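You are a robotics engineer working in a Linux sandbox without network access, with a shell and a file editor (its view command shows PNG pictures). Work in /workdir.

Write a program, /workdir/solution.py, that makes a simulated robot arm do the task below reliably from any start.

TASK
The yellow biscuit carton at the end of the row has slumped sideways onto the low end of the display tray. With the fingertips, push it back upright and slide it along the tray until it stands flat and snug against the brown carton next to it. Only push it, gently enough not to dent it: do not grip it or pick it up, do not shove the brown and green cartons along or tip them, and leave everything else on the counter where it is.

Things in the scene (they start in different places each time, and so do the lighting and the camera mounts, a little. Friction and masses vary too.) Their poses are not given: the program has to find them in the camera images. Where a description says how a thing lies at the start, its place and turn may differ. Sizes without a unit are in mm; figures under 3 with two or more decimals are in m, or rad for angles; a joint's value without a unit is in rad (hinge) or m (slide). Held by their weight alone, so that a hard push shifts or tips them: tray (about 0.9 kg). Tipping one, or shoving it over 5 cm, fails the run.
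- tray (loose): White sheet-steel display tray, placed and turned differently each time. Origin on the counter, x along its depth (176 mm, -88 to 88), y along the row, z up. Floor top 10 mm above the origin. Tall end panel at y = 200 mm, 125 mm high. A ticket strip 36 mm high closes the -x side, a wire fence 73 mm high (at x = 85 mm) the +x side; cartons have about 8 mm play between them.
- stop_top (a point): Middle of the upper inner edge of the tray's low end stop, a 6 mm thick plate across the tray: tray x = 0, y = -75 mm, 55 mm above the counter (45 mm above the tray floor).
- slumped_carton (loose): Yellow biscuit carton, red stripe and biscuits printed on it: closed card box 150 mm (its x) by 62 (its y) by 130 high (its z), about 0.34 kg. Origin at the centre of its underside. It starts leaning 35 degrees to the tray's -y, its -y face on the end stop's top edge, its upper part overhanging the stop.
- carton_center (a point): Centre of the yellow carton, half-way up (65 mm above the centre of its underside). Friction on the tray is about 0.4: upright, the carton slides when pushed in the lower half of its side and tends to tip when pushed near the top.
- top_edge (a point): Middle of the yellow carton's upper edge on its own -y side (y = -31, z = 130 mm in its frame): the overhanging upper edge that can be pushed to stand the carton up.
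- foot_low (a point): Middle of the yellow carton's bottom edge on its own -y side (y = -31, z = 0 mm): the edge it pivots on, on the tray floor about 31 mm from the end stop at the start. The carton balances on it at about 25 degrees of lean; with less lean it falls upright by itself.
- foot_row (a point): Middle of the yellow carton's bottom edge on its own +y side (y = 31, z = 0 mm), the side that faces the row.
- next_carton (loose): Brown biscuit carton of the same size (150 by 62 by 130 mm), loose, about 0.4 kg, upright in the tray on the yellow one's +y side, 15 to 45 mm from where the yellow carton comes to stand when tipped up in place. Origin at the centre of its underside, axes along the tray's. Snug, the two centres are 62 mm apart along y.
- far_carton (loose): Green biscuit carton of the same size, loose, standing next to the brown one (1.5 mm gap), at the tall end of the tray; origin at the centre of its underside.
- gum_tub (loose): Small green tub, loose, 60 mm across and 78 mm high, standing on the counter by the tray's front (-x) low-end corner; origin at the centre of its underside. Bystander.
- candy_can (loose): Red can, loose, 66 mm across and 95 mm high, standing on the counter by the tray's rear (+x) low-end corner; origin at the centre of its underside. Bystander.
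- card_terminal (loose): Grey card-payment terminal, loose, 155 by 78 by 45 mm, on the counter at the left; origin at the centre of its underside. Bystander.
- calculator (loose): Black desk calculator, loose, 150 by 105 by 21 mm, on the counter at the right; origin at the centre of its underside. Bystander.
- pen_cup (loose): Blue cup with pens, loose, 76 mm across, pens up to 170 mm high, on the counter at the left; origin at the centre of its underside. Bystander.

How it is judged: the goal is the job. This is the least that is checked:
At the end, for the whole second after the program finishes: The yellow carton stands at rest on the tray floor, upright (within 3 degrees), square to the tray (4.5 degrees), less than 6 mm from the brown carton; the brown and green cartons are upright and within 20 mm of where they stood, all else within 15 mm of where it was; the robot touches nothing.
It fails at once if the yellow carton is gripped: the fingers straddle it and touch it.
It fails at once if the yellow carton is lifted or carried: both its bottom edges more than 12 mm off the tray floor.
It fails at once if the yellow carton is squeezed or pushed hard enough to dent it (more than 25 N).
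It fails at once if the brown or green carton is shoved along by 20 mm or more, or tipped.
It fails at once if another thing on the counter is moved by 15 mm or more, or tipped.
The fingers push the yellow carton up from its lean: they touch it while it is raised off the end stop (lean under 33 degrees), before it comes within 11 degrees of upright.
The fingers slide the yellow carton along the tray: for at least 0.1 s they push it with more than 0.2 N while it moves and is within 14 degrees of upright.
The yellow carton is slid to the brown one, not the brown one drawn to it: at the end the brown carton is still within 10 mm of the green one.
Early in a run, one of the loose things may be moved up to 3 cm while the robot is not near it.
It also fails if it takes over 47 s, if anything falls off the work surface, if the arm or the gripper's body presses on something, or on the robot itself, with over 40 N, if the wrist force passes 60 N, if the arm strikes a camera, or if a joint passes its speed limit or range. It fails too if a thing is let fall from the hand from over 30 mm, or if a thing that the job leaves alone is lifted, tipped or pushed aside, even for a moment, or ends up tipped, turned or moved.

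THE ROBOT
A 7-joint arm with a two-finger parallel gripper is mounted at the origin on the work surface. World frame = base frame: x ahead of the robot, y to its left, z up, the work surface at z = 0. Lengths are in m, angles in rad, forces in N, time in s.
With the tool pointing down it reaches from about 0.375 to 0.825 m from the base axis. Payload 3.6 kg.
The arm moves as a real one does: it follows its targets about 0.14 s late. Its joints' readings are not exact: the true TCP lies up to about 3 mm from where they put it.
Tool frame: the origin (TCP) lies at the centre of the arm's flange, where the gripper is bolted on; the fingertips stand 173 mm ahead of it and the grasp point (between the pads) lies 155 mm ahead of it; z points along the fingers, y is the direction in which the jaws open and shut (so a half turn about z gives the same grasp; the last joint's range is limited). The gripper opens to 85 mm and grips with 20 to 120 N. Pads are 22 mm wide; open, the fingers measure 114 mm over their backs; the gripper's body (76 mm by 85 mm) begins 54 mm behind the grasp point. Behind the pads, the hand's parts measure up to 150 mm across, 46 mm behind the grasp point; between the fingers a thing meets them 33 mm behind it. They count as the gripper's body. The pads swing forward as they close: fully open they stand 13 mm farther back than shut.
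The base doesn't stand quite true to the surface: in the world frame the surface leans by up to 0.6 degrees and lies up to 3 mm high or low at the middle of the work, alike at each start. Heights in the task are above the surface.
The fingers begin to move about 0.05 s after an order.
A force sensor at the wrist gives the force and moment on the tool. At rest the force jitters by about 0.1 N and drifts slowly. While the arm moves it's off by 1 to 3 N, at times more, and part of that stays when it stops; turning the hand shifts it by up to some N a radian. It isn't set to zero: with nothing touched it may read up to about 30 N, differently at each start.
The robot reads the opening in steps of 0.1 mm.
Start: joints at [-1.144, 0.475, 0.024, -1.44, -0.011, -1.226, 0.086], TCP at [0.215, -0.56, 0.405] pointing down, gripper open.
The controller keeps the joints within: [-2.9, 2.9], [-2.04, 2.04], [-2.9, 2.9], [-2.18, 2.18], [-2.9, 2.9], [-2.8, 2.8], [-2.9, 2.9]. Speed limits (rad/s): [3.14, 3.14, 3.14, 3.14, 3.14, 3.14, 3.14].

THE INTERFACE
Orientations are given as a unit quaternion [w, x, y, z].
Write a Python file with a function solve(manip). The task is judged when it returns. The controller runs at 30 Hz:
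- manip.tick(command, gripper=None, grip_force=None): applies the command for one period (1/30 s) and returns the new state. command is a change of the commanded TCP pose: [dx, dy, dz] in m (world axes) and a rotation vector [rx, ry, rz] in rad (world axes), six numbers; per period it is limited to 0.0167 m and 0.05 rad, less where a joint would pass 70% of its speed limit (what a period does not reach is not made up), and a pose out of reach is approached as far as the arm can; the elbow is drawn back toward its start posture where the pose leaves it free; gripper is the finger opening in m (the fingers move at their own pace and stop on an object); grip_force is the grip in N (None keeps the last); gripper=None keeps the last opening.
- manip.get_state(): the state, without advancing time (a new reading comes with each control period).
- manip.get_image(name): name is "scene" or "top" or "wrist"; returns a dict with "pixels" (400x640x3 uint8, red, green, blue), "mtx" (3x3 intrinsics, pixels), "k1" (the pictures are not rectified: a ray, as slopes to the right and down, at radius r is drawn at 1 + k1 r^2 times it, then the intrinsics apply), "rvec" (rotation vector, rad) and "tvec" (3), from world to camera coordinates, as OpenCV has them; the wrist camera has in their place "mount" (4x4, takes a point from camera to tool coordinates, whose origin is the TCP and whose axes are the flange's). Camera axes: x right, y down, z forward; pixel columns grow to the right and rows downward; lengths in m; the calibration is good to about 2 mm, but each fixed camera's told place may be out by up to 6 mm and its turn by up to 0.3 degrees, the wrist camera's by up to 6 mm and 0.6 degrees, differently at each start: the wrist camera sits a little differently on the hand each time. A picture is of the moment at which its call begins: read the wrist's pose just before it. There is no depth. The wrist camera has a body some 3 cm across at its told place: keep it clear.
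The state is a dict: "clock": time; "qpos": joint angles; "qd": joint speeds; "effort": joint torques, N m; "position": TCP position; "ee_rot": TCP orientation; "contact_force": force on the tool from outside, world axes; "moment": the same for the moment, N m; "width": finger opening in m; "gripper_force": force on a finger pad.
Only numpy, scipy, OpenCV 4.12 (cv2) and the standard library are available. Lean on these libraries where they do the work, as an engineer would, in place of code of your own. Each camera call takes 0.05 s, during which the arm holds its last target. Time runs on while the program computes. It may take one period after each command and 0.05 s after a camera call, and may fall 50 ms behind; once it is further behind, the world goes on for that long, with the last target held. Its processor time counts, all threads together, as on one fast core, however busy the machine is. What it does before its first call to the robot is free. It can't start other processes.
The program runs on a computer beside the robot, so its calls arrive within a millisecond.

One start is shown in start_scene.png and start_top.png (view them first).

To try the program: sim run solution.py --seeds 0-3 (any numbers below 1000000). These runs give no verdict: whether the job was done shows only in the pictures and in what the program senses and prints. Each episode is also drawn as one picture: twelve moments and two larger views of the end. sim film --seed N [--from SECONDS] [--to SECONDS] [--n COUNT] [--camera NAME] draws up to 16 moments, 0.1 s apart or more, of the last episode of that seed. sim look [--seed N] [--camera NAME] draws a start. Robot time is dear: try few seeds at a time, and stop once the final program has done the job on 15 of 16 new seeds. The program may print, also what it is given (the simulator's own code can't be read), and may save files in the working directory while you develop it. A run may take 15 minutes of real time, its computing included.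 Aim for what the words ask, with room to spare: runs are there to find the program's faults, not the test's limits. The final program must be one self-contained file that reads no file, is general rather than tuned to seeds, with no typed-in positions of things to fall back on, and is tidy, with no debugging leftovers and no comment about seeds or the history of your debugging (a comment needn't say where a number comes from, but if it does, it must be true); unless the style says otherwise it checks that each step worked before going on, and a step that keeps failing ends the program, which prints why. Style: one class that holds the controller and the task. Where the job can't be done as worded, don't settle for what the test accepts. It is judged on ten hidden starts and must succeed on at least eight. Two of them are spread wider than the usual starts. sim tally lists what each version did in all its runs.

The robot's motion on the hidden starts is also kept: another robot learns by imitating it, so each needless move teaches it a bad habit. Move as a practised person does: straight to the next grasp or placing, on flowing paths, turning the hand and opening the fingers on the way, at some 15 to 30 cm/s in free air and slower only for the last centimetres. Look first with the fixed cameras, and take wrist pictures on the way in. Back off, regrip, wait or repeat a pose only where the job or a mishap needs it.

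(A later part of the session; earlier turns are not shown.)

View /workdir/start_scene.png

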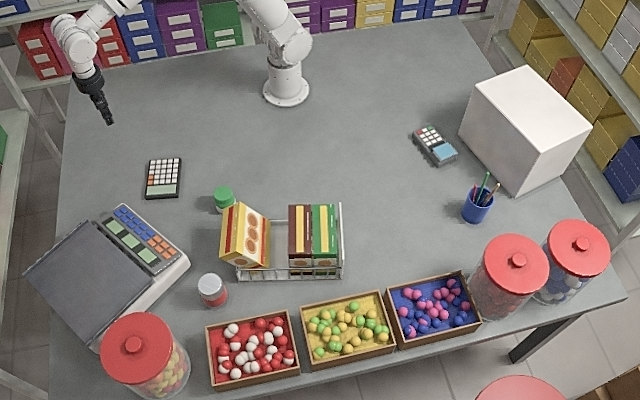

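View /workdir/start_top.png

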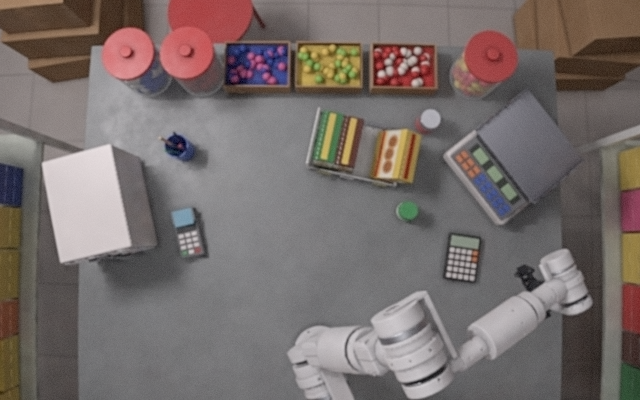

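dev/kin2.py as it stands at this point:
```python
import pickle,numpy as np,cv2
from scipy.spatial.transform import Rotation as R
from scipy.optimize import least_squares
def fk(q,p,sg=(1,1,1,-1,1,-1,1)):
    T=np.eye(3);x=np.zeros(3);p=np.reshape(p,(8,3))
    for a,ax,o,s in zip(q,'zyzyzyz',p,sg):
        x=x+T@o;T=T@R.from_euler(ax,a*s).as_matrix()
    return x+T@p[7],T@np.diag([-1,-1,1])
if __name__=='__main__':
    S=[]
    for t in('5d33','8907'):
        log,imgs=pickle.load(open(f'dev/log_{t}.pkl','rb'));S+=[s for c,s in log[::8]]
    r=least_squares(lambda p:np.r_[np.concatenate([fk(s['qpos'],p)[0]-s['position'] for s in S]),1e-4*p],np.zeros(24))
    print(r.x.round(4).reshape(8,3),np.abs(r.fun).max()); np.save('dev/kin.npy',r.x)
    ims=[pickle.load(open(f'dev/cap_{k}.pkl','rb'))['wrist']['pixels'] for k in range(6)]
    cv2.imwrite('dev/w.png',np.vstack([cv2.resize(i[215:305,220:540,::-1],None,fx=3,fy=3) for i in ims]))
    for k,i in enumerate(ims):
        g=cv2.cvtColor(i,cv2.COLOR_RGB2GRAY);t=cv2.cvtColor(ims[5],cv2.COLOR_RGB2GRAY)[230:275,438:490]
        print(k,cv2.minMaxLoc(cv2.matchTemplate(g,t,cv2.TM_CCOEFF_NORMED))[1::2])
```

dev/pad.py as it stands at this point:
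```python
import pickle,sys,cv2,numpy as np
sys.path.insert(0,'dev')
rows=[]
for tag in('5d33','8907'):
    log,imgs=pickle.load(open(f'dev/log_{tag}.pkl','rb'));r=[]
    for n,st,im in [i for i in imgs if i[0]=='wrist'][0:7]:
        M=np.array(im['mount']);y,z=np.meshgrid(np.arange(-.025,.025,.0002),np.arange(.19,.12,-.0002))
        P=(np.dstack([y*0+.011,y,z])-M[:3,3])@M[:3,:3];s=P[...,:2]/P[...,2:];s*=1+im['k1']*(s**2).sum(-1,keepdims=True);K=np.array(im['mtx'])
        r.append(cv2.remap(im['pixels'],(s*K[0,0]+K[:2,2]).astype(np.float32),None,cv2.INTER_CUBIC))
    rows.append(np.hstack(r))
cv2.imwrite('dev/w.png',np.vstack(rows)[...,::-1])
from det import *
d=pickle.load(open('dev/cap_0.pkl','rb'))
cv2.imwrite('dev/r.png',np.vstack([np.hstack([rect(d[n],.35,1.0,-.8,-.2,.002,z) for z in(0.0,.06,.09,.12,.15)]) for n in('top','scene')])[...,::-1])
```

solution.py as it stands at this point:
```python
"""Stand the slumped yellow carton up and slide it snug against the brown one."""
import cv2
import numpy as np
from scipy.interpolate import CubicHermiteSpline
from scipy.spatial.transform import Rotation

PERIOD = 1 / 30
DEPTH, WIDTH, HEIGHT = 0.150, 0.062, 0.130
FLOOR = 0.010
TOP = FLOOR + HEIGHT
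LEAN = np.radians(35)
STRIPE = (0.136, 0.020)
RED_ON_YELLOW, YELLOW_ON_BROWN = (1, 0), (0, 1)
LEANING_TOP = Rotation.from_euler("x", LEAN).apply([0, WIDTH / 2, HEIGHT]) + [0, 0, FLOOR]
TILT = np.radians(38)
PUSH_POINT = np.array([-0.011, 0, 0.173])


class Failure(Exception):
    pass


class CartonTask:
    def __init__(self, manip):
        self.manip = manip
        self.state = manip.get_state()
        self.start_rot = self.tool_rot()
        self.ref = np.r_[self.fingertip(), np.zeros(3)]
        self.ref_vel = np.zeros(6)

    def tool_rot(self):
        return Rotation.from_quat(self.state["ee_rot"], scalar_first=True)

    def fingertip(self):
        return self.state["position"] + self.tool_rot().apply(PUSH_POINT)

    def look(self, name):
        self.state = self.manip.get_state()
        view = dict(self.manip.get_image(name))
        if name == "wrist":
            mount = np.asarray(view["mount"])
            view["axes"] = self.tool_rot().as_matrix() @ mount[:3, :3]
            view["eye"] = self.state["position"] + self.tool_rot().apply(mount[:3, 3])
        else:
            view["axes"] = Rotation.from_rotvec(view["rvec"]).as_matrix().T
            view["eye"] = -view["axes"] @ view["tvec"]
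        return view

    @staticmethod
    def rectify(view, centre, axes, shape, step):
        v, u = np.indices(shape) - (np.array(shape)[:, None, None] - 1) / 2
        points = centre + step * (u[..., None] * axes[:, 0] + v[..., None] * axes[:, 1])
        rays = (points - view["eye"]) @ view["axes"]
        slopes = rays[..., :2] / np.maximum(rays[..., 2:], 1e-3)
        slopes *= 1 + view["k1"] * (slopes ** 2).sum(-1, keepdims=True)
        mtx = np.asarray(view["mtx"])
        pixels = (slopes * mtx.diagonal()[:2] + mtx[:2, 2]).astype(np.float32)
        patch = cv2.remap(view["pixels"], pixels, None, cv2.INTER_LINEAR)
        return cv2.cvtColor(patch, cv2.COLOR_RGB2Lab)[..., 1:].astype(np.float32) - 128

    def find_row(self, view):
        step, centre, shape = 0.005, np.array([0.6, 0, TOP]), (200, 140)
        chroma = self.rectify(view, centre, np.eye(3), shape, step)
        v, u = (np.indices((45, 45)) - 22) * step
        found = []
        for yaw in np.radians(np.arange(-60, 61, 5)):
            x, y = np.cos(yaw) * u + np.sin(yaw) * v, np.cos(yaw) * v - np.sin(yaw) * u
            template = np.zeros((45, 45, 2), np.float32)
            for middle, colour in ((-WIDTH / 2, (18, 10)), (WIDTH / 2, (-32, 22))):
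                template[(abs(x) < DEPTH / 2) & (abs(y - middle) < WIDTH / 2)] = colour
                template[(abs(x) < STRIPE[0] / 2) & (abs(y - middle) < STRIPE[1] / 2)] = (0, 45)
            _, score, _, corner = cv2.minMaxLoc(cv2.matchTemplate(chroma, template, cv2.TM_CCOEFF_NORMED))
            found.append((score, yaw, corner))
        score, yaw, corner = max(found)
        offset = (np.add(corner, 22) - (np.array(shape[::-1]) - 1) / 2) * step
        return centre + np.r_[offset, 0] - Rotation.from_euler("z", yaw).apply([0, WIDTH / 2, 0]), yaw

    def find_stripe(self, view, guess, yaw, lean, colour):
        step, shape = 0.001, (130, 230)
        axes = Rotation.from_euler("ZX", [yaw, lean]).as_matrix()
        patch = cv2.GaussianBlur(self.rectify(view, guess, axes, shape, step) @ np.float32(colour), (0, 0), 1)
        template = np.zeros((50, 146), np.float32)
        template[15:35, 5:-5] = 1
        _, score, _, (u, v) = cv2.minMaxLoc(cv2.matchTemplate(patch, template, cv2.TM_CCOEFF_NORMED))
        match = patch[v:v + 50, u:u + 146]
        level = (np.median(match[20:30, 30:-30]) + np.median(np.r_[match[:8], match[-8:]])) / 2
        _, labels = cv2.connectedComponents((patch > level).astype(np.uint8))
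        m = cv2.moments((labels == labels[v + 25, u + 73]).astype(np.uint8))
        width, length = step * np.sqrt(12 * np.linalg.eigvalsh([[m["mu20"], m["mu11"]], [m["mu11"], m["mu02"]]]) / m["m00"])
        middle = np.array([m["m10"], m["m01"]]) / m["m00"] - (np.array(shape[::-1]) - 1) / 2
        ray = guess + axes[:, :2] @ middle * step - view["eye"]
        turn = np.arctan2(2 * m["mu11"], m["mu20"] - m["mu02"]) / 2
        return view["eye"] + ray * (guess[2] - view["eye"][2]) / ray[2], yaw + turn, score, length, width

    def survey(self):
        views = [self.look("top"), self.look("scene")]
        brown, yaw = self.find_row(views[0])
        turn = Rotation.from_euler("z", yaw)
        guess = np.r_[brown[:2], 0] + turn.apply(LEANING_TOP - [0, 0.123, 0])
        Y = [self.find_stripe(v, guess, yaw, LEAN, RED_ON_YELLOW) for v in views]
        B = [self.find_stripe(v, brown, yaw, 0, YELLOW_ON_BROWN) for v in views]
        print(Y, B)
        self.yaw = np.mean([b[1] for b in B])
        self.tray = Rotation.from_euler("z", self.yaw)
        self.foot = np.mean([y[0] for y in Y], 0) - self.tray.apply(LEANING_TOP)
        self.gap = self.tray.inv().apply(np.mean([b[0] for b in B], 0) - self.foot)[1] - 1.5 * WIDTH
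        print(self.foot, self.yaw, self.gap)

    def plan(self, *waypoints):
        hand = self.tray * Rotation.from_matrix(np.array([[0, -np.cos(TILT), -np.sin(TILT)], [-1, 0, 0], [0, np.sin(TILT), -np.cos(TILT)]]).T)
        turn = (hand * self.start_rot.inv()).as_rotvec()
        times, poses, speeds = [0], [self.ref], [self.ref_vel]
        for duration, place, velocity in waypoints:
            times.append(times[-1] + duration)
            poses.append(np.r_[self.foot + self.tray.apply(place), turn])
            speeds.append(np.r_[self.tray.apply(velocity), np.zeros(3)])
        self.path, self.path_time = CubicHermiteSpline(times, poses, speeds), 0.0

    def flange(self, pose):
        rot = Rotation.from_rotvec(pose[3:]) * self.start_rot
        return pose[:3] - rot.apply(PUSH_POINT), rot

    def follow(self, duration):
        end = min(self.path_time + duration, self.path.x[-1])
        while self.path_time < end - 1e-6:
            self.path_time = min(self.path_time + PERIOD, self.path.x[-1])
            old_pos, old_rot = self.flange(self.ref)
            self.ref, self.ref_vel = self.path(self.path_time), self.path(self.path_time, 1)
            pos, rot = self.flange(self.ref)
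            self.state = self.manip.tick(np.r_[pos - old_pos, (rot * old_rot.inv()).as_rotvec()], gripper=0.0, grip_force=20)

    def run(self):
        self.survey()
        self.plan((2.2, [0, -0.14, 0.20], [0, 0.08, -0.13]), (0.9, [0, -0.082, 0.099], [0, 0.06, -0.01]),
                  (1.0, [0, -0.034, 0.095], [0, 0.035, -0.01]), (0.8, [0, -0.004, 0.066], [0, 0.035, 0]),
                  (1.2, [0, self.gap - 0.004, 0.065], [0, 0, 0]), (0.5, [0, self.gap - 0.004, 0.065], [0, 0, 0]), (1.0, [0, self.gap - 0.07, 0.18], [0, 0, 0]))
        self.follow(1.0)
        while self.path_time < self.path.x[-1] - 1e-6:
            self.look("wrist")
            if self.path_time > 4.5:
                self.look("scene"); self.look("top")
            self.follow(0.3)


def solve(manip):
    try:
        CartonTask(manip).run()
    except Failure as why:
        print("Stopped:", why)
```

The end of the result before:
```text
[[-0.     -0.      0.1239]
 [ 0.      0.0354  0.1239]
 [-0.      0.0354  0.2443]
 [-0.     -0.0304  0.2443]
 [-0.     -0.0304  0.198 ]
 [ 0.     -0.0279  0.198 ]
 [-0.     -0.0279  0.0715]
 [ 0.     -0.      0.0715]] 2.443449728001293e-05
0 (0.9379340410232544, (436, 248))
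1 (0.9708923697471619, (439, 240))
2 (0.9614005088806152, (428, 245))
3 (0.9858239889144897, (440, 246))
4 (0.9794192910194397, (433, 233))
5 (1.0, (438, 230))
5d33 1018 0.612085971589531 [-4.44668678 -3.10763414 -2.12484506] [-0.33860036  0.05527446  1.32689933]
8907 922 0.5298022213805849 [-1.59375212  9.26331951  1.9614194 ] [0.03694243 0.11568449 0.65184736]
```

```bash
cd /workdir; time sim look --seed 10 --camera top; for s in $(seq 11 45); do sim look --seed $s --camera top >/dev/null; done; ls pics | head -50; python3 -c "
import cv2,glob;print(cv2.imread(sorted(glob.glob('pics/*10*'))[0]).shape)"
```

```text
picture: /workdir/pics/look_1.png
film_8_0.png
film_8_1.png
look_1.png
look_10.png
look_11.png
look_12.png
look_13.png
look_14.png
look_15.png
look_16.png
look_17.png
look_18.png
look_19.png
look_2.png
look_20.png
look_21.png
look_22.png
look_23.png
look_24.png
look_25.png
look_26.png
look_27.png
look_28.png
look_29.png
look_3.png
look_30.png
look_31.png
look_32.png
look_33.png
look_34.png
look_35.png
look_36.png
look_4.png
look_5.png
look_6.png
look_7.png
look_8.png
look_9.png
(400, 640, 3)

real	0m3.400s
user	0m0.043s
sys	0m0.006s
```

```bash
cd /workdir; cat > dev/dist.py <<'E'
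import pickle,sys,cv2,numpy as np
sys.path.insert(0,'.')
from solution import *
v=dict(pickle.load(open('dev/cap_5.pkl','rb'))['top']);v['axes']=Rotation.from_rotvec(v['rvec']).as_matrix().T; v['eye']=-v['axes']@v['tvec']
t=CartonTask.__new__(CartonTask);C=[]
for k in range(1,37):
    im=cv2.imread(f'pics/look_{k}.png');v['pixels']=im[...,::-1].copy()
    b,yaw=t.find_row(v);T=Rotation.from_euler('z',yaw)
    Y=t.find_stripe(v,np.r_[b[:2],0]+T.apply(LEANING_TOP-[0,.123,0]),yaw,LEAN,RED_ON_YELLOW)
    f=Y[0]-Rotation.from_euler('z',Y[1]).apply(LEANING_TOP);T=Rotation.from_euler('z',Y[1])
    d=[np.linalg.norm(f+T.apply([0,y-.2,z+.245])-[0,0,.248]) for y,z in((-.14,.215),(-.082,.099),(0,.063),(.04,.063))]
    print(k+9,f[:2].round(3),round(np.degrees(Y[1])),round(Y[2],2),np.round(d,3))
    c=im[70:250,240:520].copy();cv2.putText(c,str(k+9),(5,170),0,.7,(0,0,255),2);C.append(c)
cv2.imwrite('dev/w.png',np.vstack([np.hstack(C[i:i+6]) for i in range(0,36,6)]))
E
python3 dev/dist.py
```

View /workdir/dev/w.png

```text
10 [ 0.645 -0.137] -18 0.88 [0.738 0.694 0.67  0.664]
11 [ 0.444 -0.063] -23 0.87 [0.533 0.475 0.446 0.44 ]
12 [ 0.459 -0.028] -16 0.89 [0.55  0.492 0.462 0.456]
13 [0.553 0.078] -12 0.88 [0.586 0.542 0.529 0.529]
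14 [ 0.516 -0.145] 14 0.88 [0.793 0.725 0.661 0.634]
15 [0.533 0.098] -22 0.87 [0.506 0.467 0.47  0.479]
16 [ 0.421 -0.026] -7 0.87 [0.565 0.5   0.458 0.445]
17 [ 0.57  -0.226] -7 0.86 [0.799 0.741 0.692 0.673]
18 [0.586 0.03 ] -22 0.89 [0.582 0.544 0.539 0.544]
19 [0.585 0.051] -21 0.89 [0.574 0.536 0.534 0.54 ]
20 [0.461 0.032] 0 0.89 [0.595 0.534 0.495 0.483]
21 [0.465 0.093] -18 0.89 [0.475 0.425 0.417 0.423]
22 [ 0.586 -0.004] 7 0.88 [0.744 0.688 0.645 0.629]
23 [0.472 0.094] -20 0.9 [0.472 0.424 0.419 0.425]
24 [ 0.447 -0.01 ] -3 0.87 [0.594 0.531 0.489 0.475]
25 [ 0.547 -0.08 ] -6 0.89 [0.695 0.639 0.599 0.585]
26 [ 0.45  -0.208] 8 0.85 [0.768 0.698 0.63  0.601]
27 [ 0.546 -0.065] -10 0.89 [0.662 0.609 0.576 0.566]
28 [0.464 0.108] -23 0.88 [0.446 0.399 0.399 0.409]
29 [ 0.524 -0.127] -11 0.89 [0.685 0.628 0.587 0.573]
30 [ 0.539 -0.016] 5 0.89 [0.703 0.644 0.599 0.583]
31 [ 0.53 -0.14] -3 0.87 [0.734 0.674 0.624 0.605]
32 [0.572 0.06 ] -8 0.86 [0.628 0.583 0.563 0.561]
33 [ 0.602 -0.124] -13 0.88 [0.725 0.676 0.644 0.634]
34 [0.457 0.04 ] 5 0.89 [0.608 0.546 0.503 0.489]
35 [ 0.545 -0.153] 21 0.88 [0.842 0.774 0.706 0.676]
36 [ 0.427 -0.112] -6 0.88 [0.631 0.565 0.514 0.494]
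37 [0.518 0.04 ] 9 0.89 [0.678 0.619 0.575 0.56 ]
38 [ 0.526 -0.112] 4 0.88 [0.74  0.678 0.625 0.604]
39 [ 0.57  -0.018] -9 0.89 [0.659 0.61  0.582 0.575]
40 [ 0.46  -0.064] -21 0.89 [0.553 0.496 0.467 0.46 ]
41 [0.548 0.095] 14 0.88 [0.704 0.648 0.607 0.592]
42 [ 0.529 -0.005] 7 0.88 [0.698 0.639 0.593 0.576]
43 [ 0.466 -0.116] 13 0.88 [0.736 0.666 0.602 0.575]
44 [ 0.47  -0.025] 23 0.86 [0.723 0.653 0.59  0.563]
45 [ 0.489 -0.171] 13 0.87 [0.785 0.716 0.65  0.621]
```

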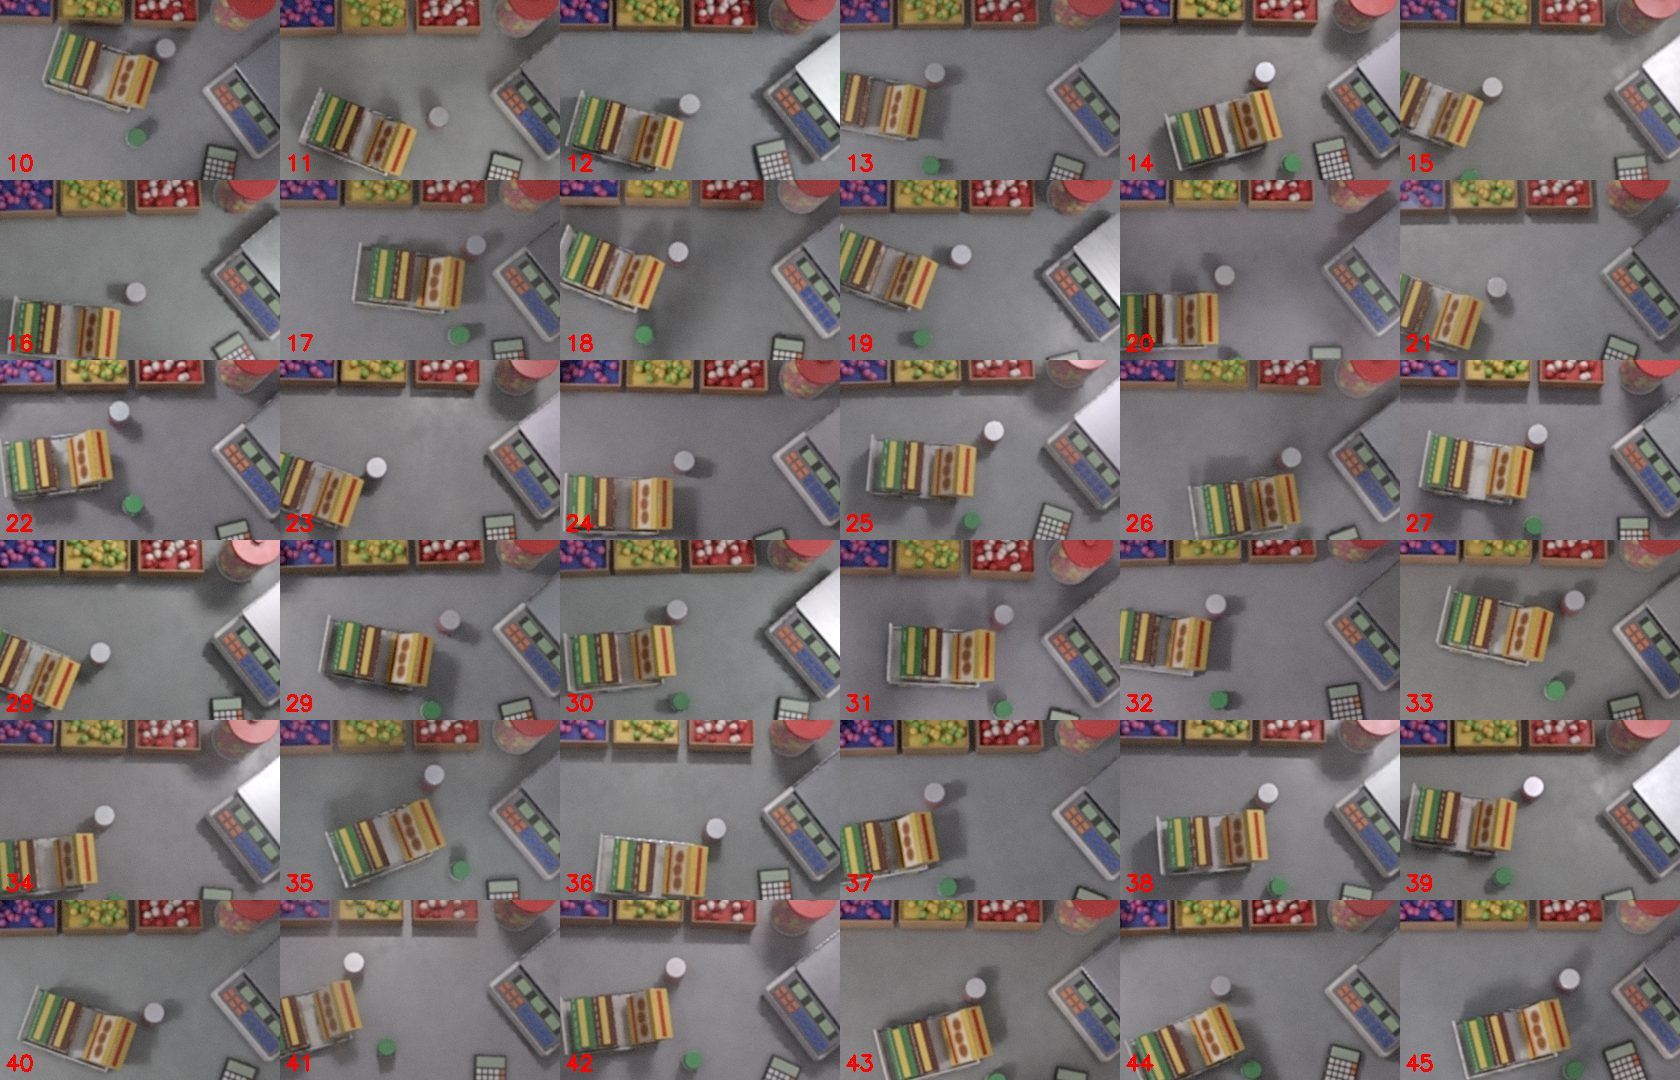

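```bash
cd /workdir; cat > dev/ik.py <<'E'
import sys;sys.path.insert(0,'dev')
from kin2 import *
p=np.load('dev/kin.npy');q0=np.array([-.6,.5,.2,-1.8,.7,-.9,.9])
def ik(foot,yaw,y,z,tilt,swing):
    H=R.from_euler('z',yaw+swing,degrees=True)*R.from_euler('x',tilt,degrees=True)*R.from_matrix([[0,-1,0],[-1,0,0],[0,0,-1]])
    tip=np.r_[foot,0]+R.from_euler('z',yaw,degrees=True).apply([0,y,z]);pos=tip-H.apply([-.011,0,.173])
    def f(q):
        x,T=fk(q,p);return np.r_[x-pos,.3*R.from_matrix(T@H.as_matrix().T).as_rotvec(),.01*(q[2]-.25)]
    r=least_squares(f,q0);return np.linalg.norm(pos-H.apply([0,0,.143])-[0,0,.248]).round(3),r.x.round(2),round(r.cost,6)
for foot,yaw in(((.497,-.0625),-22),((.464,.108),-23),((.42,.1),-25),((.40,.14),-31),((.40,-.05),-31)):
    for sw in(0,12,25):
        print(foot,yaw,sw,*ik(foot,yaw,-.06,.099,40,sw)[:2],*ik(foot,yaw,0,.063,35,sw))
for foot,yaw in(((.545,-.153),21),((.66,-.2),23),((.69,-.23),30)):
    for sw in(0,-25,-40):
        print(foot,yaw,sw,*ik(foot,yaw,-.14,.215,40,sw),*ik(foot,yaw,-.082,.099,40,sw)[::2],*ik(foot,yaw,0,.063,35,sw)[::2])
E
python3 dev/ik.py
```

```text
(0.497, -0.0625) -22 0 0.512 [-0.79  0.55  0.25 -1.88  0.68 -0.99  0.93] 0.493 [-0.63  0.56  0.25 -1.93  0.69 -0.81  1.02] 0.0
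(0.497, -0.0625) -22 12 0.553 [-0.75  0.61  0.25 -1.77  0.57 -1.12  0.88] 0.531 [-0.61  0.61  0.25 -1.83  0.57 -0.94  0.96] 0.0
(0.497, -0.0625) -22 25 0.593 [-0.7   0.66  0.25 -1.66  0.46 -1.25  0.8 ] 0.57 [-0.57  0.66  0.25 -1.73  0.46 -1.07  0.88] 0.0
(0.464, 0.108) -23 0 0.395 [-0.52  0.4   0.25 -2.16  0.96 -0.76  0.9 ] 0.401 [-0.32  0.46  0.25 -2.15  0.98 -0.58  1.03] 0.0
(0.464, 0.108) -23 12 0.438 [-0.5   0.46  0.25 -2.07  0.8  -0.88  0.89] 0.44 [-0.31  0.5   0.25 -2.06  0.81 -0.7   1.01] 0.0
(0.464, 0.108) -23 25 0.483 [-0.46  0.51  0.25 -1.96  0.67 -1.    0.85] 0.483 [-0.29  0.55  0.25 -1.96  0.67 -0.84  0.96] 0.0
(0.42, 0.1) -25 0 0.349 [-0.59  0.35  0.25 -2.28  1.   -0.75  0.81] 0.354 [-0.37  0.41  0.25 -2.26  1.07 -0.56  0.91] 0.0
(0.42, 0.1) -25 12 0.392 [-0.57  0.4   0.25 -2.18  0.84 -0.85  0.81] 0.393 [-0.36  0.45  0.25 -2.18  0.88 -0.67  0.92] 0.0
(0.42, 0.1) -25 25 0.437 [-0.52  0.46  0.25 -2.08  0.7  -0.97  0.78] 0.435 [-0.33  0.5   0.25 -2.08  0.72 -0.79  0.89] 0.0
(0.4, 0.14) -31 0 0.289 [-0.52  0.28  0.25 -2.41  1.22 -0.65  0.75] 0.31 [-0.27  0.37  0.25 -2.36  1.33 -0.46  0.83] 0.0
(0.4, 0.14) -31 12 0.332 [-0.5   0.33  0.25 -2.32  1.02 -0.75  0.78] 0.347 [-0.27  0.4   0.25 -2.28  1.08 -0.56  0.89] 0.0
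(0.4, 0.14) -31 25 0.378 [-0.47  0.38  0.25 -2.22  0.84 -0.85  0.78] 0.389 [-0.26  0.45  0.25 -2.19  0.87 -0.68  0.9 ] 0.0
(0.4, -0.05) -31 0 0.394 [-0.95  0.4   0.25 -2.18  0.8  -0.89  0.78] 0.376 [-0.75  0.43  0.25 -2.22  0.87 -0.69  0.85] 0.0
(0.4, -0.05) -31 12 0.434 [-0.91  0.45  0.25 -2.09  0.67 -0.99  0.75] 0.414 [-0.72  0.47  0.25 -2.14  0.72 -0.79  0.83] 0.0
(0.4, -0.05) -31 25 0.474 [-0.84  0.5   0.25 -2.    0.55 -1.09  0.71] 0.454 [-0.67  0.52  0.25 -2.05  0.59 -0.9   0.79] 0.0
(0.545, -0.153) 21 0 0.85 [-0.64  1.03  0.25 -0.58  0.27 -2.07  0.82] 0.0 0.783 0.0 0.7 0.0
(0.545, -0.153) 21 -25 0.789 [-0.76  0.85  0.25 -0.93  0.42 -1.72  1.07] 0.0 0.717 0.0 0.636 0.0
(0.545, -0.153) 21 -40 0.743 [-0.82  0.75  0.25 -1.13  0.5  -1.51  1.19] 0.0 0.669 0.0 0.591 0.0
(0.66, -0.2) 23 0 0.975 [-0.76  1.28  1.85 -0.27 -1.14 -2.31  1.05] 0.002721 0.91 0.000157 0.827 0.0
(0.66, -0.2) 23 -25 0.913 [-0.79  1.22  1.47 -0.23 -0.66 -2.12  1.38] 0.000188 0.845 0.0 0.764 0.0
(0.66, -0.2) 23 -40 0.866 [-0.69  1.1   0.25 -0.41  0.46 -1.82  1.39] 0.0 0.795 0.0 0.718 0.0
(0.69, -0.23) 30 0 1.037 [-0.73  1.29  1.87 -0.28 -1.23 -2.28  0.93] 0.008681 0.971 0.002415 0.881 0.0
(0.69, -0.23) 30 -25 0.981 [-0.8   1.28  1.89 -0.27 -1.09 -2.15  1.32] 0.003044 0.912 0.000171 0.825 0.0
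(0.69, -0.23) 30 -40 0.937 [-0.83  1.26  1.77 -0.26 -0.94 -2.04  1.51] 0.000725 0.865 0.0 0.781 0.0
```

```bash
cd /workdir; cat > solution.py <<'E'
"""Stand the slumped yellow carton up and slide it snug against the brown one.

The fixed cameras find the row of cartons, and a wrist picture on the way in
corrects the aim. In one stroke the closed fingertips go under the overhang,
tip the carton past its balance, drop to its lower half and slide it until the
printed stripes on the carton tops show that the gap is closed.

Places are (along, height): along the row from the edge that the yellow carton
pivots on, and above the counter. Units are m, rad, s and N.
"""
import cv2
import numpy as np
from scipy.interpolate import CubicHermiteSpline
from scipy.spatial.transform import Rotation

# Cartons
DEPTH, WIDTH, HEIGHT = 0.150, 0.062, 0.130
FLOOR = 0.010
TOP = FLOOR + HEIGHT
LEAN = np.radians(35)
LEANING_TOP = Rotation.from_euler("x", LEAN).apply([0, WIDTH / 2, HEIGHT]) + [0, 0, FLOOR]
USUAL_GAP = 0.030
STRIPE_LENGTH, STRIPE_WIDTH = 0.140, 0.019
LIGHT, RED, YELLOW = 0, 1, 2  # Lab channels

# Arm and hand
PERIOD, LAG = 1 / 30, 0.135
SHOULDER = np.array([0, 0, 0.248])
REACH = (0.415, 0.830)  # comfortable distances from the shoulder to the wrist
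WRIST = np.array([0, 0, -0.143])  # this and the next two are in the tool frame
PUSH_EDGE = np.array([-0.011, 0, 0.173])  # the fingertips' edge that pushes
SEEN_EDGE = np.array([0.011, 0, 0.173])  # their edge that faces the wrist camera
PAD_THICKNESS = 0.0065
HAND_DOWN = Rotation.from_matrix([[0, -1, 0], [-1, 0, 0], [0, 0, -1]])  # camera trailing
MAX_SWING = np.radians(28)
FORCE_LIMIT = 10.0

# The stroke
RAISE_TILT, SLIDE_TILT = np.radians(40), np.radians(35)
LOOKOUT = (-0.140, 0.212)
UNDER_OVERHANG = (-0.084, 0.100)
PAST_BALANCE = (-0.033, 0.097)
SLIDE_HEIGHT = 0.064
TRAVEL_SPEED, PUSH_SPEED = 0.23, 0.04
CLOSED_GAP, SNUG_GAP = 0.001, 0.0025
MAX_SHOVE = 0.005
ATTEMPTS = 3


class Mishap(Exception):
    """A step went wrong; the hand backs off and may try again."""


class Failure(Exception):
    """The job cannot be finished."""


class CartonTask:
    def __init__(self, manip):
        self.manip = manip
        self.state = manip.get_state()
        self.start_rot = self.tool_rot()

        # A pose is the pushing edge's position and the hand's turn from start_rot.
        self.pose = np.r_[self.fingertip(), np.zeros(3)]
        self.velocity = np.zeros(6)
        self.trim = np.zeros(3)
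        self.trail = [np.r_[self.state["clock"], self.pose[:3]]]

        self.foot = None  # on the counter, below the middle of the pivot edge
        self.yaw = None  # of the tray
        self.swing = 0.0  # of the hand about the vertical, from the line of the row
        self.travel = None  # where along the row the yellow carton's near face must end
        self.brown_seen = {}  # by camera: where the brown carton stood before the slide

    # ---- Geometry

    def tool_rot(self):
        return Rotation.from_quat(self.state["ee_rot"], scalar_first=True)

    def fingertip(self):
        return self.state["position"] + self.tool_rot().apply(PUSH_EDGE)

    def tray_vector(self, along, height, across=0.0):
        return Rotation.from_euler("z", self.yaw).apply([across, along, height])

    def along(self, vector):
        return vector @ self.tray_vector(1, 0)

    def hand_at(self, place, tilt, swing):
        """Fingertip position, hand rotation, and how far the wrist is outside REACH."""
        hand = Rotation.from_euler("ZX", [self.yaw + swing, tilt]) * HAND_DOWN
        # A swung hand leads with one corner: that corner goes on the carton's middle.
        across = -PAD_THICKNESS * np.clip(swing / np.radians(6), -1, 1)
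        point = self.foot + self.tray_vector(*place, across)
        reach = np.linalg.norm(point + hand.apply(WRIST - PUSH_EDGE) - SHOULDER)
        return point, hand, reach - np.clip(reach, *REACH)

    def choose_swing(self):
        """Swing the hand aside no more than the arm needs to reach the whole stroke."""
        stroke = [(UNDER_OVERHANG, RAISE_TILT), (PAST_BALANCE, RAISE_TILT),
                  ((0, SLIDE_HEIGHT), SLIDE_TILT), ((self.travel, SLIDE_HEIGHT), SLIDE_TILT)]
        swings = sorted(np.linspace(-MAX_SWING, MAX_SWING, 15), key=abs)
        self.swing = min(swings, key=lambda s: max(abs(self.hand_at(*key, s)[2]) for key in stroke))

    # ---- Controller

    def flange(self):
        rot = Rotation.from_rotvec(self.pose[3:]) * self.start_rot
        return self.pose[:3] + self.trim - rot.apply(PUSH_EDGE), rot

    def move(self, *waypoints):
        """Flow on from the present motion through (duration, place, velocity, tilt) waypoints."""
        times, poses, velocities = [self.state["clock"]], [self.pose], [self.velocity]
        for duration, place, velocity, tilt in waypoints:
            point, hand, overreach = self.hand_at(place, tilt, self.swing)
            if place[1] > TOP:  # in free air the place may give way to the arm's reach
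                point[:2] *= 1 - overreach / np.linalg.norm(point[:2])
            times.append(times[-1] + duration)
            poses.append(np.r_[point, (hand * self.start_rot.inv()).as_rotvec()])
            velocities.append(np.r_[self.tray_vector(*velocity), np.zeros(3)])
        path = CubicHermiteSpline(times, poses, velocities)

        forces = [self.state["contact_force"]]
        for time in np.linspace(times[0], times[-1], round((times[-1] - times[0]) / PERIOD) + 1)[1:]:
            self.step(path(time), path(time, 1))
            forces.append(self.state["contact_force"])
            if np.linalg.norm(np.median(forces[-3:], axis=0) - forces[0]) > FORCE_LIMIT:
                self.velocity = np.zeros(6)
                raise Mishap("the hand met more resistance than a carton gives")

    def step(self, pose, velocity):
        """Command one period; when slow, trim away the arm's standing error."""
        old_position, old_rot = self.flange()
        trail = np.array(self.trail[-12:])
        due = [np.interp(self.state["clock"] - LAG, trail[:, 0], axis) for axis in trail[:, 1:].T]
        gain = 0.08 / (1 + (np.linalg.norm(velocity[:3]) / 0.08) ** 4)
        self.trim = self.trim + gain * (due - self.fingertip())
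        self.pose, self.velocity = pose, velocity
        position, rot = self.flange()
        command = np.r_[position - old_position, (rot * old_rot.inv()).as_rotvec()]
        self.trail.append(np.r_[self.manip.get_state()["clock"], self.trail[-1][1:]])
        self.state = self.manip.tick(command, gripper=0.0, grip_force=20)
        self.trail.append(np.r_[self.state["clock"], pose[:3]])

    # ---- Vision

    def look(self, camera):
        """A picture with its camera's world axes and position; self.state is of that moment."""
        self.state = self.manip.get_state()
        view = dict(self.manip.get_image(camera))
        if camera == "wrist":
            mount = np.asarray(view["mount"])
            view["axes"] = self.tool_rot().as_matrix() @ mount[:3, :3]
            view["eye"] = self.state["position"] + self.tool_rot().apply(mount[:3, 3])
        else:
            view["axes"] = Rotation.from_rotvec(view["rvec"]).as_matrix().T
            view["eye"] = -view["axes"] @ view["tvec"]
        return view

    @staticmethod
    def grid(columns, rows, step):
        """Metric coordinates of an image's pixels, from its middle."""
        return np.stack(np.meshgrid(np.arange(columns) - (columns - 1) / 2,
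                                    np.arange(rows) - (rows - 1) / 2), axis=-1) * step

    @staticmethod
    def sample(view, points):
        """The Lab colours that a view shows at a grid of world points."""
        rays = (points - view["eye"]) @ view["axes"]
        slopes = rays[..., :2] / np.maximum(rays[..., 2:], 1e-3)
        slopes *= 1 + view["k1"] * (slopes ** 2).sum(-1, keepdims=True)
        mtx = np.asarray(view["mtx"])
        pixels = (slopes * mtx.diagonal()[:2] + mtx[:2, 2]).astype(np.float32)
        patch = cv2.remap(view["pixels"], pixels, None, cv2.INTER_LINEAR)
        return cv2.cvtColor(patch, cv2.COLOR_RGB2Lab).astype(np.float32) - 128

    @staticmethod
    def match(image, template):
        """Best score of an odd-sized template, and the (row, column) of its middle there."""
        scores = cv2.matchTemplate(image, template.astype(np.float32), cv2.TM_CCOEFF_NORMED)
        _, score, _, (column, row) = cv2.minMaxLoc(scores)
        return score, (row + template.shape[0] // 2, column + template.shape[1] // 2)

    def find_row(self, view):
        """Rough centre of the brown carton's top and the tray's yaw, or None."""
        step = 0.005
        points = [0.6, 0, TOP] + self.grid(150, 220, step) @ np.eye(3)[:2]
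        chroma = np.ascontiguousarray(self.sample(view, points)[..., RED:])
        found = []
        for yaw in np.radians(np.arange(-60, 61, 5)):
            axes = Rotation.from_euler("z", yaw).as_matrix()
            x, y = np.moveaxis(self.grid(45, 45, step) @ axes[:2, :2], -1, 0)
            template = np.zeros((45, 45, 2))
            for middle, colour in ((-WIDTH / 2, (18, 10)), (WIDTH / 2, (-32, 22))):  # brown, green
                template[(abs(x) < DEPTH / 2) & (abs(y - middle) < WIDTH / 2)] = colour
                template[(abs(x) < STRIPE_LENGTH / 2) & (abs(y - middle) < STRIPE_WIDTH / 2)] = (0, 45)
            score, at = self.match(chroma, template)
            found.append((score, points[at] - axes[:, 1] * WIDTH / 2, yaw))
        score, brown, yaw = max(found, key=lambda entry: entry[0])
        return (brown, yaw) if score > 0.55 else None

    def find_stripe(self, view, guess, lean, channel):
        """The stripe on a carton's top near guess, as (centre, yaw), or None.

        Its distance follows from its length for the wrist camera, and from the
        height of guess for the fixed ones.
        """
        step = 0.001
        axes = Rotation.from_euler("ZX", [self.yaw, lean]).as_matrix()[:, :2]
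        grid = self.grid(241, 141, step)
        patch = cv2.GaussianBlur(self.sample(view, guess + grid @ axes.T)[..., channel], (0, 0), 1)
        template = (abs(self.grid(149, 51, step)) < (STRIPE_LENGTH / 2, STRIPE_WIDTH / 2)).all(-1)
        score, (row, column) = self.match(patch, template)
        if score < 0.6:
            return None

        # Outline it half-way between its colour and the carton's; the hull bridges a fingertip in front.
        section = np.median(patch[row - 25:row + 26, column - 50:column + 51], axis=1)
        level = (np.median(section[20:31]) + np.median(np.r_[section[:8], section[-8:]])) / 2
        _, labels = cv2.connectedComponents((patch > level).astype(np.uint8))
        pieces = np.setdiff1d(labels[row, column - 60:column + 61], 0)
        if not len(pieces):
            return None
        hull = cv2.convexHull(cv2.findNonZero(np.isin(labels, pieces).astype(np.uint8)))
        m = cv2.moments(cv2.fillConvexPoly(np.zeros(patch.shape, np.uint8), hull, 1))
        spread = np.array([[m["mu20"], m["mu11"]], [m["mu11"], m["mu02"]]]) / m["m00"]
        width, length = step * np.sqrt(12 * np.linalg.eigvalsh(spread))
        if not (0.8 < length / STRIPE_LENGTH < 1.2 and 0.7 < width / STRIPE_WIDTH < 1.5):
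            return None

        middle = grid[0, 0] + step * np.array([m["m10"], m["m01"]]) / m["m00"]
        ray = guess + axes @ middle - view["eye"]
        scale = STRIPE_LENGTH / length if "mount" in view else (guess[2] - view["eye"][2]) / ray[2]
        turn = np.arctan2(2 * m["mu11"], m["mu20"] - m["mu02"]) / 2
        return view["eye"] + scale * ray, self.yaw + turn

    def correct_mount(self, view):
        """Shift the wrist camera's told place so that it sees the fingertips where they are."""
        step = 0.0004
        edge = self.state["position"] + self.tool_rot().apply(SEEN_EDGE)
        points = edge + self.grid(101, 201, step) @ self.tool_rot().as_matrix()[:, 1:].T
        across, ahead = np.moveaxis(self.grid(55, 61, step), -1, 0)
        setback = 0.008  # from the edge to the template's middle
        template = np.ones(across.shape)
        template[ahead < setback - 0.010] = 0  # black fingers
        template[(ahead < setback) & (abs(across) < PAD_THICKNESS)] = 0.6  # grey pads
        template[(ahead < setback) & (abs(across) < 0.0015)] = 0  # the seam between them
        score, at = self.match(np.ascontiguousarray(self.sample(view, points)[..., LIGHT]), template)
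        if score < 0.6:
            return False
        ray = points[at] + self.tool_rot().apply([0, 0, setback]) - view["eye"]
        view["eye"] = edge - ray * np.linalg.norm(edge - view["eye"]) / np.linalg.norm(ray)
        return True

    def survey(self):
        """Locate the slumped carton and the brown one with the fixed cameras."""
        for _ in range(ATTEMPTS):
            views = [self.look("top"), self.look("scene")]
            row = self.find_row(views[0]) or self.find_row(views[1])
            if row is None:
                continue
            brown_guess, self.yaw = row
            foot_guess = brown_guess - self.tray_vector(1.5 * WIDTH + USUAL_GAP, TOP)
            leaning_top = foot_guess + self.tray_vector(*LEANING_TOP[1:])
            pairs = [(self.find_stripe(view, leaning_top, LEAN, RED),
                      self.find_stripe(view, brown_guess, 0, YELLOW)) for view in views]
            pairs = [np.r_[yellow[0], brown[0], brown[1]] for yellow, brown in pairs if yellow and brown]
            if pairs:
                yellow, brown, (self.yaw,) = np.split(np.mean(pairs, axis=0), [3, 6])
                self.foot = yellow - self.tray_vector(*LEANING_TOP[1:])
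                self.travel = self.along(brown - self.foot) - 1.5 * WIDTH
                self.choose_swing()
                return
        raise Failure("the cameras do not show a slumped yellow carton beside a brown one")

    def aim(self):
        """Correct the carton's place with a wrist picture; say whether that worked."""
        view = self.look("wrist")
        if not self.correct_mount(view):
            return False
        top = self.foot + self.tray_vector(*LEANING_TOP[1:])
        for _ in range(2):  # the second pass is at the right scale
            stripe = self.find_stripe(view, top, LEAN, RED)
            if stripe is None:
                return False
            top, yaw = stripe
        foot = top - self.tray_vector(*LEANING_TOP[1:])
        if abs(foot[2]) > 0.012:
            return False
        if abs(yaw - self.yaw) > np.radians(2.5):  # the tray was turned since the survey
            self.yaw = yaw
        self.foot = top - self.tray_vector(*LEANING_TOP[1:])
        self.choose_swing()
        return True

    def measure_gap(self):
        """The gap between the standing yellow carton and the brown one; None if it is not standing."""
        face = np.clip(self.along(self.pose[:3] - self.foot), 0.010, max(self.travel, 0.010))
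        for camera in ("scene", "top"):
            view = self.look(camera)
            brown = self.find_stripe(view, self.foot + self.tray_vector(self.travel + 1.5 * WIDTH, TOP), 0, YELLOW)
            yellow = self.find_stripe(view, self.foot + self.tray_vector(face + WIDTH / 2, TOP), 0, RED)
            if brown and yellow:
                if self.along(brown[0] - self.brown_seen.setdefault(camera, brown[0])) > MAX_SHOVE:
                    raise Failure("the brown carton is being pushed along")
                return self.along(brown[0] - yellow[0]) - WIDTH
        return None

    # ---- Task

    def stand_up(self):
        """Come in over the overhang's edge, get under it and push the carton past its balance."""
        distance = np.linalg.norm(self.hand_at(LOOKOUT, RAISE_TILT, self.swing)[0] - self.pose[:3])
        self.move((max(distance / TRAVEL_SPEED, 1.4), LOOKOUT, (0.08, -0.12), RAISE_TILT))
        if not self.aim():
            self.survey()
        self.move((0.9, UNDER_OVERHANG, (0.065, -0.01), RAISE_TILT),
                  (1.0, PAST_BALANCE, (PUSH_SPEED, -0.01), RAISE_TILT),
                  (0.9, (-0.002, SLIDE_HEIGHT), (0.03, 0), SLIDE_TILT))
        if self.measure_gap() is None:
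            raise Mishap("the yellow carton did not come upright")

    def come_back(self, gap):
        """Return to the lower half of the standing carton's near face."""
        face = self.travel - gap
        self.move((0.8, (face - 0.015, SLIDE_HEIGHT + 0.020), (0.04, -0.07), SLIDE_TILT),
                  (0.5, (face - 0.002, SLIDE_HEIGHT), (0.02, 0), SLIDE_TILT))

    def push_to(self, along, end_speed):
        distance = along - self.along(self.pose[:3] - self.foot)
        mean_speed = (PUSH_SPEED + end_speed) / 2
        if distance > 0.002 or end_speed == 0:
            self.move((max(distance / mean_speed, 0.25), (along, SLIDE_HEIGHT), (end_speed, 0), SLIDE_TILT))

    def slide(self):
        """Push most of the way, then by just the gap that the cameras show."""
        self.push_to(self.travel - 0.006, 0.03)
        for push in range(2 * ATTEMPTS):
            gap = self.measure_gap()
            if gap is None:
                raise Mishap("the yellow carton is not upright while it is slid")
            if gap < CLOSED_GAP:
                return
            self.travel = self.along(self.fingertip() - self.foot) + gap
            self.push_to(self.travel, 0)
            self.move((LAG, (self.travel, SLIDE_HEIGHT), (0, 0), SLIDE_TILT))
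        raise Mishap("the gap to the brown carton does not close")

    def withdraw(self):
        """Leave the carton backwards, then rise clear of the end stop."""
        along, height = self.along(self.pose[:3] - self.foot), self.pose[2] - self.foot[2]
        self.move((0.3, (along - 0.014, height + 0.010), (-0.07, 0.08), SLIDE_TILT),
                  (0.6, (along - 0.060, height + 0.090), (0, 0), SLIDE_TILT))

    def run(self):
        gap, trouble = None, None
        for _ in range(ATTEMPTS):
            try:
                if gap is None:
                    self.survey()
                    self.stand_up()
                else:
                    self.come_back(gap)
                self.slide()
                trouble = "the yellow carton did not stay snug when let go"
            except Mishap as mishap:
                trouble = str(mishap)
            except Failure:
                if self.foot is not None:
                    self.withdraw()
                raise
            self.withdraw()
            gap = self.measure_gap()
            if gap is not None and gap < SNUG_GAP:
                return gap
        raise Failure(trouble)


def solve(manip):
    try:
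        gap = CartonTask(manip).run()
    except (Failure, Mishap) as why:
        print(f"Stopped: {why}.")
    else:
        print(f"Done: the yellow carton stands {1000 * max(gap, 0):.1f} mm from the brown one.")
E
cat > dev/off.py <<'E'
import pickle,sys,time,numpy as np
sys.path.insert(0,'.')
from solution import *
np.set_printoptions(precision=1,suppress=True,linewidth=200)
class M:
    def get_state(s): return s.st
    def get_image(s,n): return s.im[n]
for tag in sys.argv[1:]:
    log,imgs=pickle.load(open(f'dev/log_{tag}.pkl','rb'));m=M();m.st=imgs[0][1];m.im={n:i for n,s,i in imgs[:2]}
    t=CartonTask(m);t0=time.time();t.survey();print(t.foot*1000,np.degrees(t.yaw),t.travel,t.swing,time.time()-t0);f0=t.foot.copy();T=Rotation.from_euler('z',t.yaw)
    om=t.match
    def mm(i,tp):
        r=om(i,tp);sc.append(round(r[0],2));return r
    t.match=mm
    for n,st,im in imgs[2:]:
        m.st=st;m.im={n:im};sc=[];t.foot=f0.copy()
        if n=='wrist' and st['clock']<3.5:
            t0=time.time();ok=t.aim();print('%.2f'%st['clock'],ok,1000*T.inv().apply(t.foot-f0),sc,'%.3f'%(time.time()-t0))
        elif n!='wrist':
            v=t.look(n);Y=t.find_stripe(v,f0+T.apply([0,.031+t.travel/2,TOP]),0,RED);B=t.find_stripe(v,f0+T.apply([0,.093+t.travel,TOP]),0,YELLOW)
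            print('%.2f'%st['clock'],n,sc,Y and B and '%.1f %.1f'%(1000*t.along(B[0]-Y[0])-62,np.degrees(Y[1]-B[1])))
E
python3 dev/off.py 5d33 8907
```

```text
[496.7 -62.5   0. ] -22.35509615173148 0.04394935117981735 0.0 0.23246407508850098
1.20 False [0. 0. 0.] [0.91, 0.65] 0.009
1.55 False [0. 0. 0.] [0.82, 0.66] 0.008
1.90 True [ 4.1  4.7 -2.5] [0.88, 0.91, 0.9] 0.017
2.25 False [0. 0. 0.] [0.86, 0.8] 0.011
2.60 True [ 5.3  2.5 -2.2] [0.83, 0.94, 0.93] 0.020
2.95 True [ 5.3  0.6 -0.8] [0.92, 0.72, 0.71] 0.019
3.30 False [0. 0. 0.] [0.82, 0.37] 0.007
5.45 scene [0.91, 0.87] 63.2 0.1
5.50 top [0.9, 0.86] 49.5 -0.2
5.90 scene [0.91, 0.87] 47.8 0.2
5.95 top [0.9, 0.86] 41.8 0.1
6.35 scene [0.91, 0.87] 42.7 0.2
6.40 top [0.9, 0.86] 39.2 -0.1
6.80 scene [0.9, 0.87] 25.4 -1.8
6.85 top [0.89, 0.86] 22.3 -1.8
7.25 scene [0.89, 0.87] 12.3 -2.1
7.30 top [0.88, 0.86] 10.1 -2.1
7.70 scene [0.88, 0.88] 4.9 -2.7
7.75 top [0.88, 0.86] 4.2 -3.0
8.15 scene [0.89, 0.88] 3.8 -2.7
8.20 top [0.88, 0.86] 3.2 -2.6
8.60 scene [0.89, 0.88] 3.8 -2.7
8.65 top [0.88, 0.86] 3.3 -2.4
9.05 scene [0.89, 0.88] 3.9 -2.5
9.10 top [0.88, 0.86] 3.2 -2.5
9.50 scene [0.89, 0.88] 3.8 -2.6
9.55 top [0.88, 0.86] 3.2 -2.6
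9.90 scene [0.89, 0.88] 3.9 -2.5
9.95 top [0.88, 0.86] 3.4 -2.8
[549.3  -2.2   0. ] 20.54772380117372 0.01591474726275409 0.0 0.10689640045166016
1.23 True [ 5.4  5.5 -2. ] [0.92, 0.94, 0.94] 0.015
1.57 True [ 4.7  4.2 -2.4] [0.92, 0.94, 0.93] 0.015
1.93 True [ 2.9  2.4 -2.5] [0.92, 0.94, 0.93] 0.017
2.27 True [ 4.1  2.7 -4.1] [0.87, 0.94, 0.94] 0.018
2.62 True [ 2.1 -0.3 -2.7] [0.88, 0.94, 0.94] 0.019
2.98 True [ 1.9 -4.4 -0.3] [0.89, 0.74, 0.75] 0.020
3.33 False [0. 0. 0.] [0.87, 0.35] 0.010
5.47 scene [0.9, 0.84] 14.5 -0.0
5.53 top [0.9, 0.85] 12.2 0.1
5.92 scene [0.9, 0.84] 13.0 0.1
5.97 top [0.9, 0.85] 13.0 0.4
6.38 scene [0.9, 0.84] 9.3 -0.4
6.42 top [0.9, 0.85] 9.2 -0.6
6.83 scene [0.9, 0.85] 4.0 -0.4
6.88 top [0.9, 0.86] 3.0 -0.5
7.28 scene [0.9, 0.85] 0.8 -0.5
7.33 top [0.9, 0.85] 0.5 -0.4
7.72 scene [0.9, 0.85] 0.3 0.0
7.78 top [0.9, 0.85] -0.3 -0.1
8.18 scene [0.9, 0.85] 0.1 -0.2
8.22 top [0.9, 0.85] -0.2 -0.1
8.62 scene [0.9, 0.85] 0.2 -0.1
8.68 top [0.9, 0.85] -0.1 0.2
9.07 scene [0.9, 0.85] 0.0 0.0
9.12 top [0.9, 0.85] -0.0 0.2
9.53 scene [0.9, 0.85] 0.0 0.1
9.57 top [0.9, 0.85] -0.0 0.2
9.93 scene [0.9, 0.85] 0.0 0.1
9.97 top [0.9, 0.85] 0.1 0.0
```

```bash
cd /workdir; cat >> dev/wrap.py <<'E'
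np.set_printoptions(precision=1,suppress=True,linewidth=200)
_aim=CartonTask.aim;_mg=CartonTask.measure_gap;_fs=CartonTask.find_stripe
def _a(s):
    f=s.foot.copy();ok=_aim(s);T=Rotation.from_euler('z',s.yaw)
    print('aim',ok,'foot',s.foot*1000,'d',1000*T.inv().apply(s.foot-f),'yaw %.1f swing %.0f travel %.1f'%(np.degrees(s.yaw),np.degrees(s.swing),s.travel*1000));return ok
_L=[]
def _f(s,*a):
    r=_fs(s,*a);_L.append(r);return r
def _m(s):
    g=_mg(s);T=Rotation.from_euler('z',s.yaw)
    print('%.2f'%s.state['clock'],'gap',g and round(g*1000,1),'tip',1000*T.inv().apply(s.fingertip()-s.foot),'trim',1000*T.inv().apply(s.trim),*(('brown',1000*T.inv().apply(_L[-2][0]-s.foot),'yawY %.1f B %.1f'%(np.degrees(_L[-1][1]-s.yaw),np.degrees(_L[-2][1]-s.yaw))) if g else ()));return g
CartonTask.aim=_a;CartonTask.measure_gap=_m;CartonTask.find_stripe=_f
E
cat solution.py dev/wrap.py > dev/run.py; for s in 28 35 17 0; do sim run dev/run.py --seeds $s; done
```

```text
seed 28: ran (9.61 s, 0.14 s of it while the program computed)
  peaks (forces smoothed over 0.04 s; joint_speed as a share of its limit): {'wrist_N': 3.22, 'joint_speed': 0.2}
  printed:
    aim True foot [484.2 128.8  -4.4] d [ 4.  -1.6 -4.4] yaw -21.3 swing 4 travel 38.8
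    5.66 gap 35.3 tip [-4.4 -6.  66.4] trim [ 2.5  0.2 -2.3] brown [ -3.  134.4 140. ] yawY -0.2 B -0.3
    6.71 gap 6.3 tip [-4.7 29.  64.1] trim [ 2.2  1.  -2.2] brown [ -3.1 134.7 140. ] yawY -0.9 B -0.3
    7.16 gap -0.1 tip [-4.2 35.5 64.1] trim [ 2.3  0.8 -2.3] brown [ -2.9 134.3 140. ] yawY -0.2 B -0.4
    8.11 gap 0.1 tip [ -4.2 -22.3 143.3] trim [ 2.4  1.  -2. ] brown [ -2.3 134.6 140. ] yawY -0.5 B -0.4
    Done: the yellow carton stands 0.1 mm from the brown one.
    log 9e4b
seed 28 drawn, picture: /workdir/pics/film_9_28.png
1 run
seed 35: ran (9.22 s, 0.12 s of it while the program computed)
  peaks (forces smoothed over 0.04 s; joint_speed as a share of its limit): {'wrist_N': 3.15, 'joint_speed': 0.21}
  printed:
    aim True foot [ 554.2 -133.5   -4.6] d [ 0.9 10.8 -4.6] yaw 20.5 swing 0 travel 42.8
    5.17 gap 39.5 tip [ 0.7 -5.4 66.3] trim [ 2.7  0.2 -2.3] brown [  0.8 123.5 140. ] yawY -0.2 B -0.3
    6.32 gap 1.9 tip [ 0.3 32.8 64.1] trim [ 2.3 -0.5 -2.3] brown [  0.  123.8 140. ] yawY -0.1 B -0.1
    6.77 gap 0.3 tip [-0.2 36.3 64.1] trim [ 2.2 -0.2 -2.4] brown [ -0.2 125.3 140. ] yawY -0.2 B -0.1
    7.72 gap 0.5 tip [ -2.9 -23.6 140.3] trim [ 2.9 -0.2 -1.7] brown [  0.7 125.6 140. ] yawY -0.3 B 0.0
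    Done: the yellow carton stands 0.5 mm from the brown one.
    log 6454
seed 35 drawn, picture: /workdir/pics/film_10_35.png
1 run
seed 17: ran (8.63 s, 0.15 s of it while the program computed)
  peaks (forces smoothed over 0.04 s; joint_speed as a share of its limit): {'wrist_N': 3.31, 'joint_speed': 0.27}
  printed:
    aim True foot [ 579.9 -203.8   -0.3] d [ 2.8 -5.1 -0.3] yaw -5.9 swing 0 travel 15.5
    4.87 gap 14.1 tip [ 0.9 -1.8 66.3] trim [ 2.4  0.3 -2.4] brown [  5.3 110.6 140. ] yawY 0.0 B 0.1
    5.25 gap 13.6 tip [-1.8 -1.4 63.3] trim [ 2.4 -0.2 -2.4] brown [  5.2 110.6 140. ] yawY 0.1 B 0.1
    5.70 gap 4.9 tip [ 0.3 13.2 64. ] trim [ 2.9  1.6 -2.2] brown [  5.3 110.9 140. ] yawY 0.6 B -0.2
    6.18 gap -0.2 tip [ 0.1 18.  64.1] trim [ 2.6  0.9 -2.3] brown [  5.1 110.6 140. ] yawY 0.3 B 0.2
    7.13 gap 0.2 tip [ -0.4 -38.5 144.1] trim [ 2.7  0.9 -2.2] brown [  4.8 111.  140. ] yawY 0.3 B -0.0
    Done: the yellow carton stands 0.2 mm from the brown one.
    log c061
seed 17 drawn, picture: /workdir/pics/film_11_17.png
1 run
seed 0: ran (9.05 s, 0.15 s of it while the program computed)
  peaks (forces smoothed over 0.04 s; joint_speed as a share of its limit): {'wrist_N': 5.17, 'joint_speed': 0.25}
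  printed:
    aim True foot [503.  -63.1  -1.8] d [ 6.1  1.8 -1.8] yaw -22.4 swing 0 travel 43.9
    4.97 gap 40.0 tip [-0.9 -3.9 65.7] trim [ 2.   0.4 -3. ] brown [-17.3 133.  140. ] yawY 0.1 B 0.0
    6.15 gap 7.4 tip [ 0.1 34.4 64.9] trim [ 2.6  0.9 -1.5] brown [-17.1 132.9 140. ] yawY 0.7 B 0.0
    6.60 gap 0.6 tip [ 0.3 41.4 64.6] trim [ 2.4  0.8 -2.2] brown [-17.  133.2 140. ] yawY 0.4 B 0.2
    7.55 gap 0.9 tip [ -0.2 -14.5 143.9] trim [ 2.5  0.9 -2.3] brown [-16.5 133.4 140. ] yawY 0.6 B 0.5
    Done: the yellow carton stands 0.9 mm from the brown one.
    log 5d33
seed 0 drawn, picture: /workdir/pics/film_12_0.png
1 run
```

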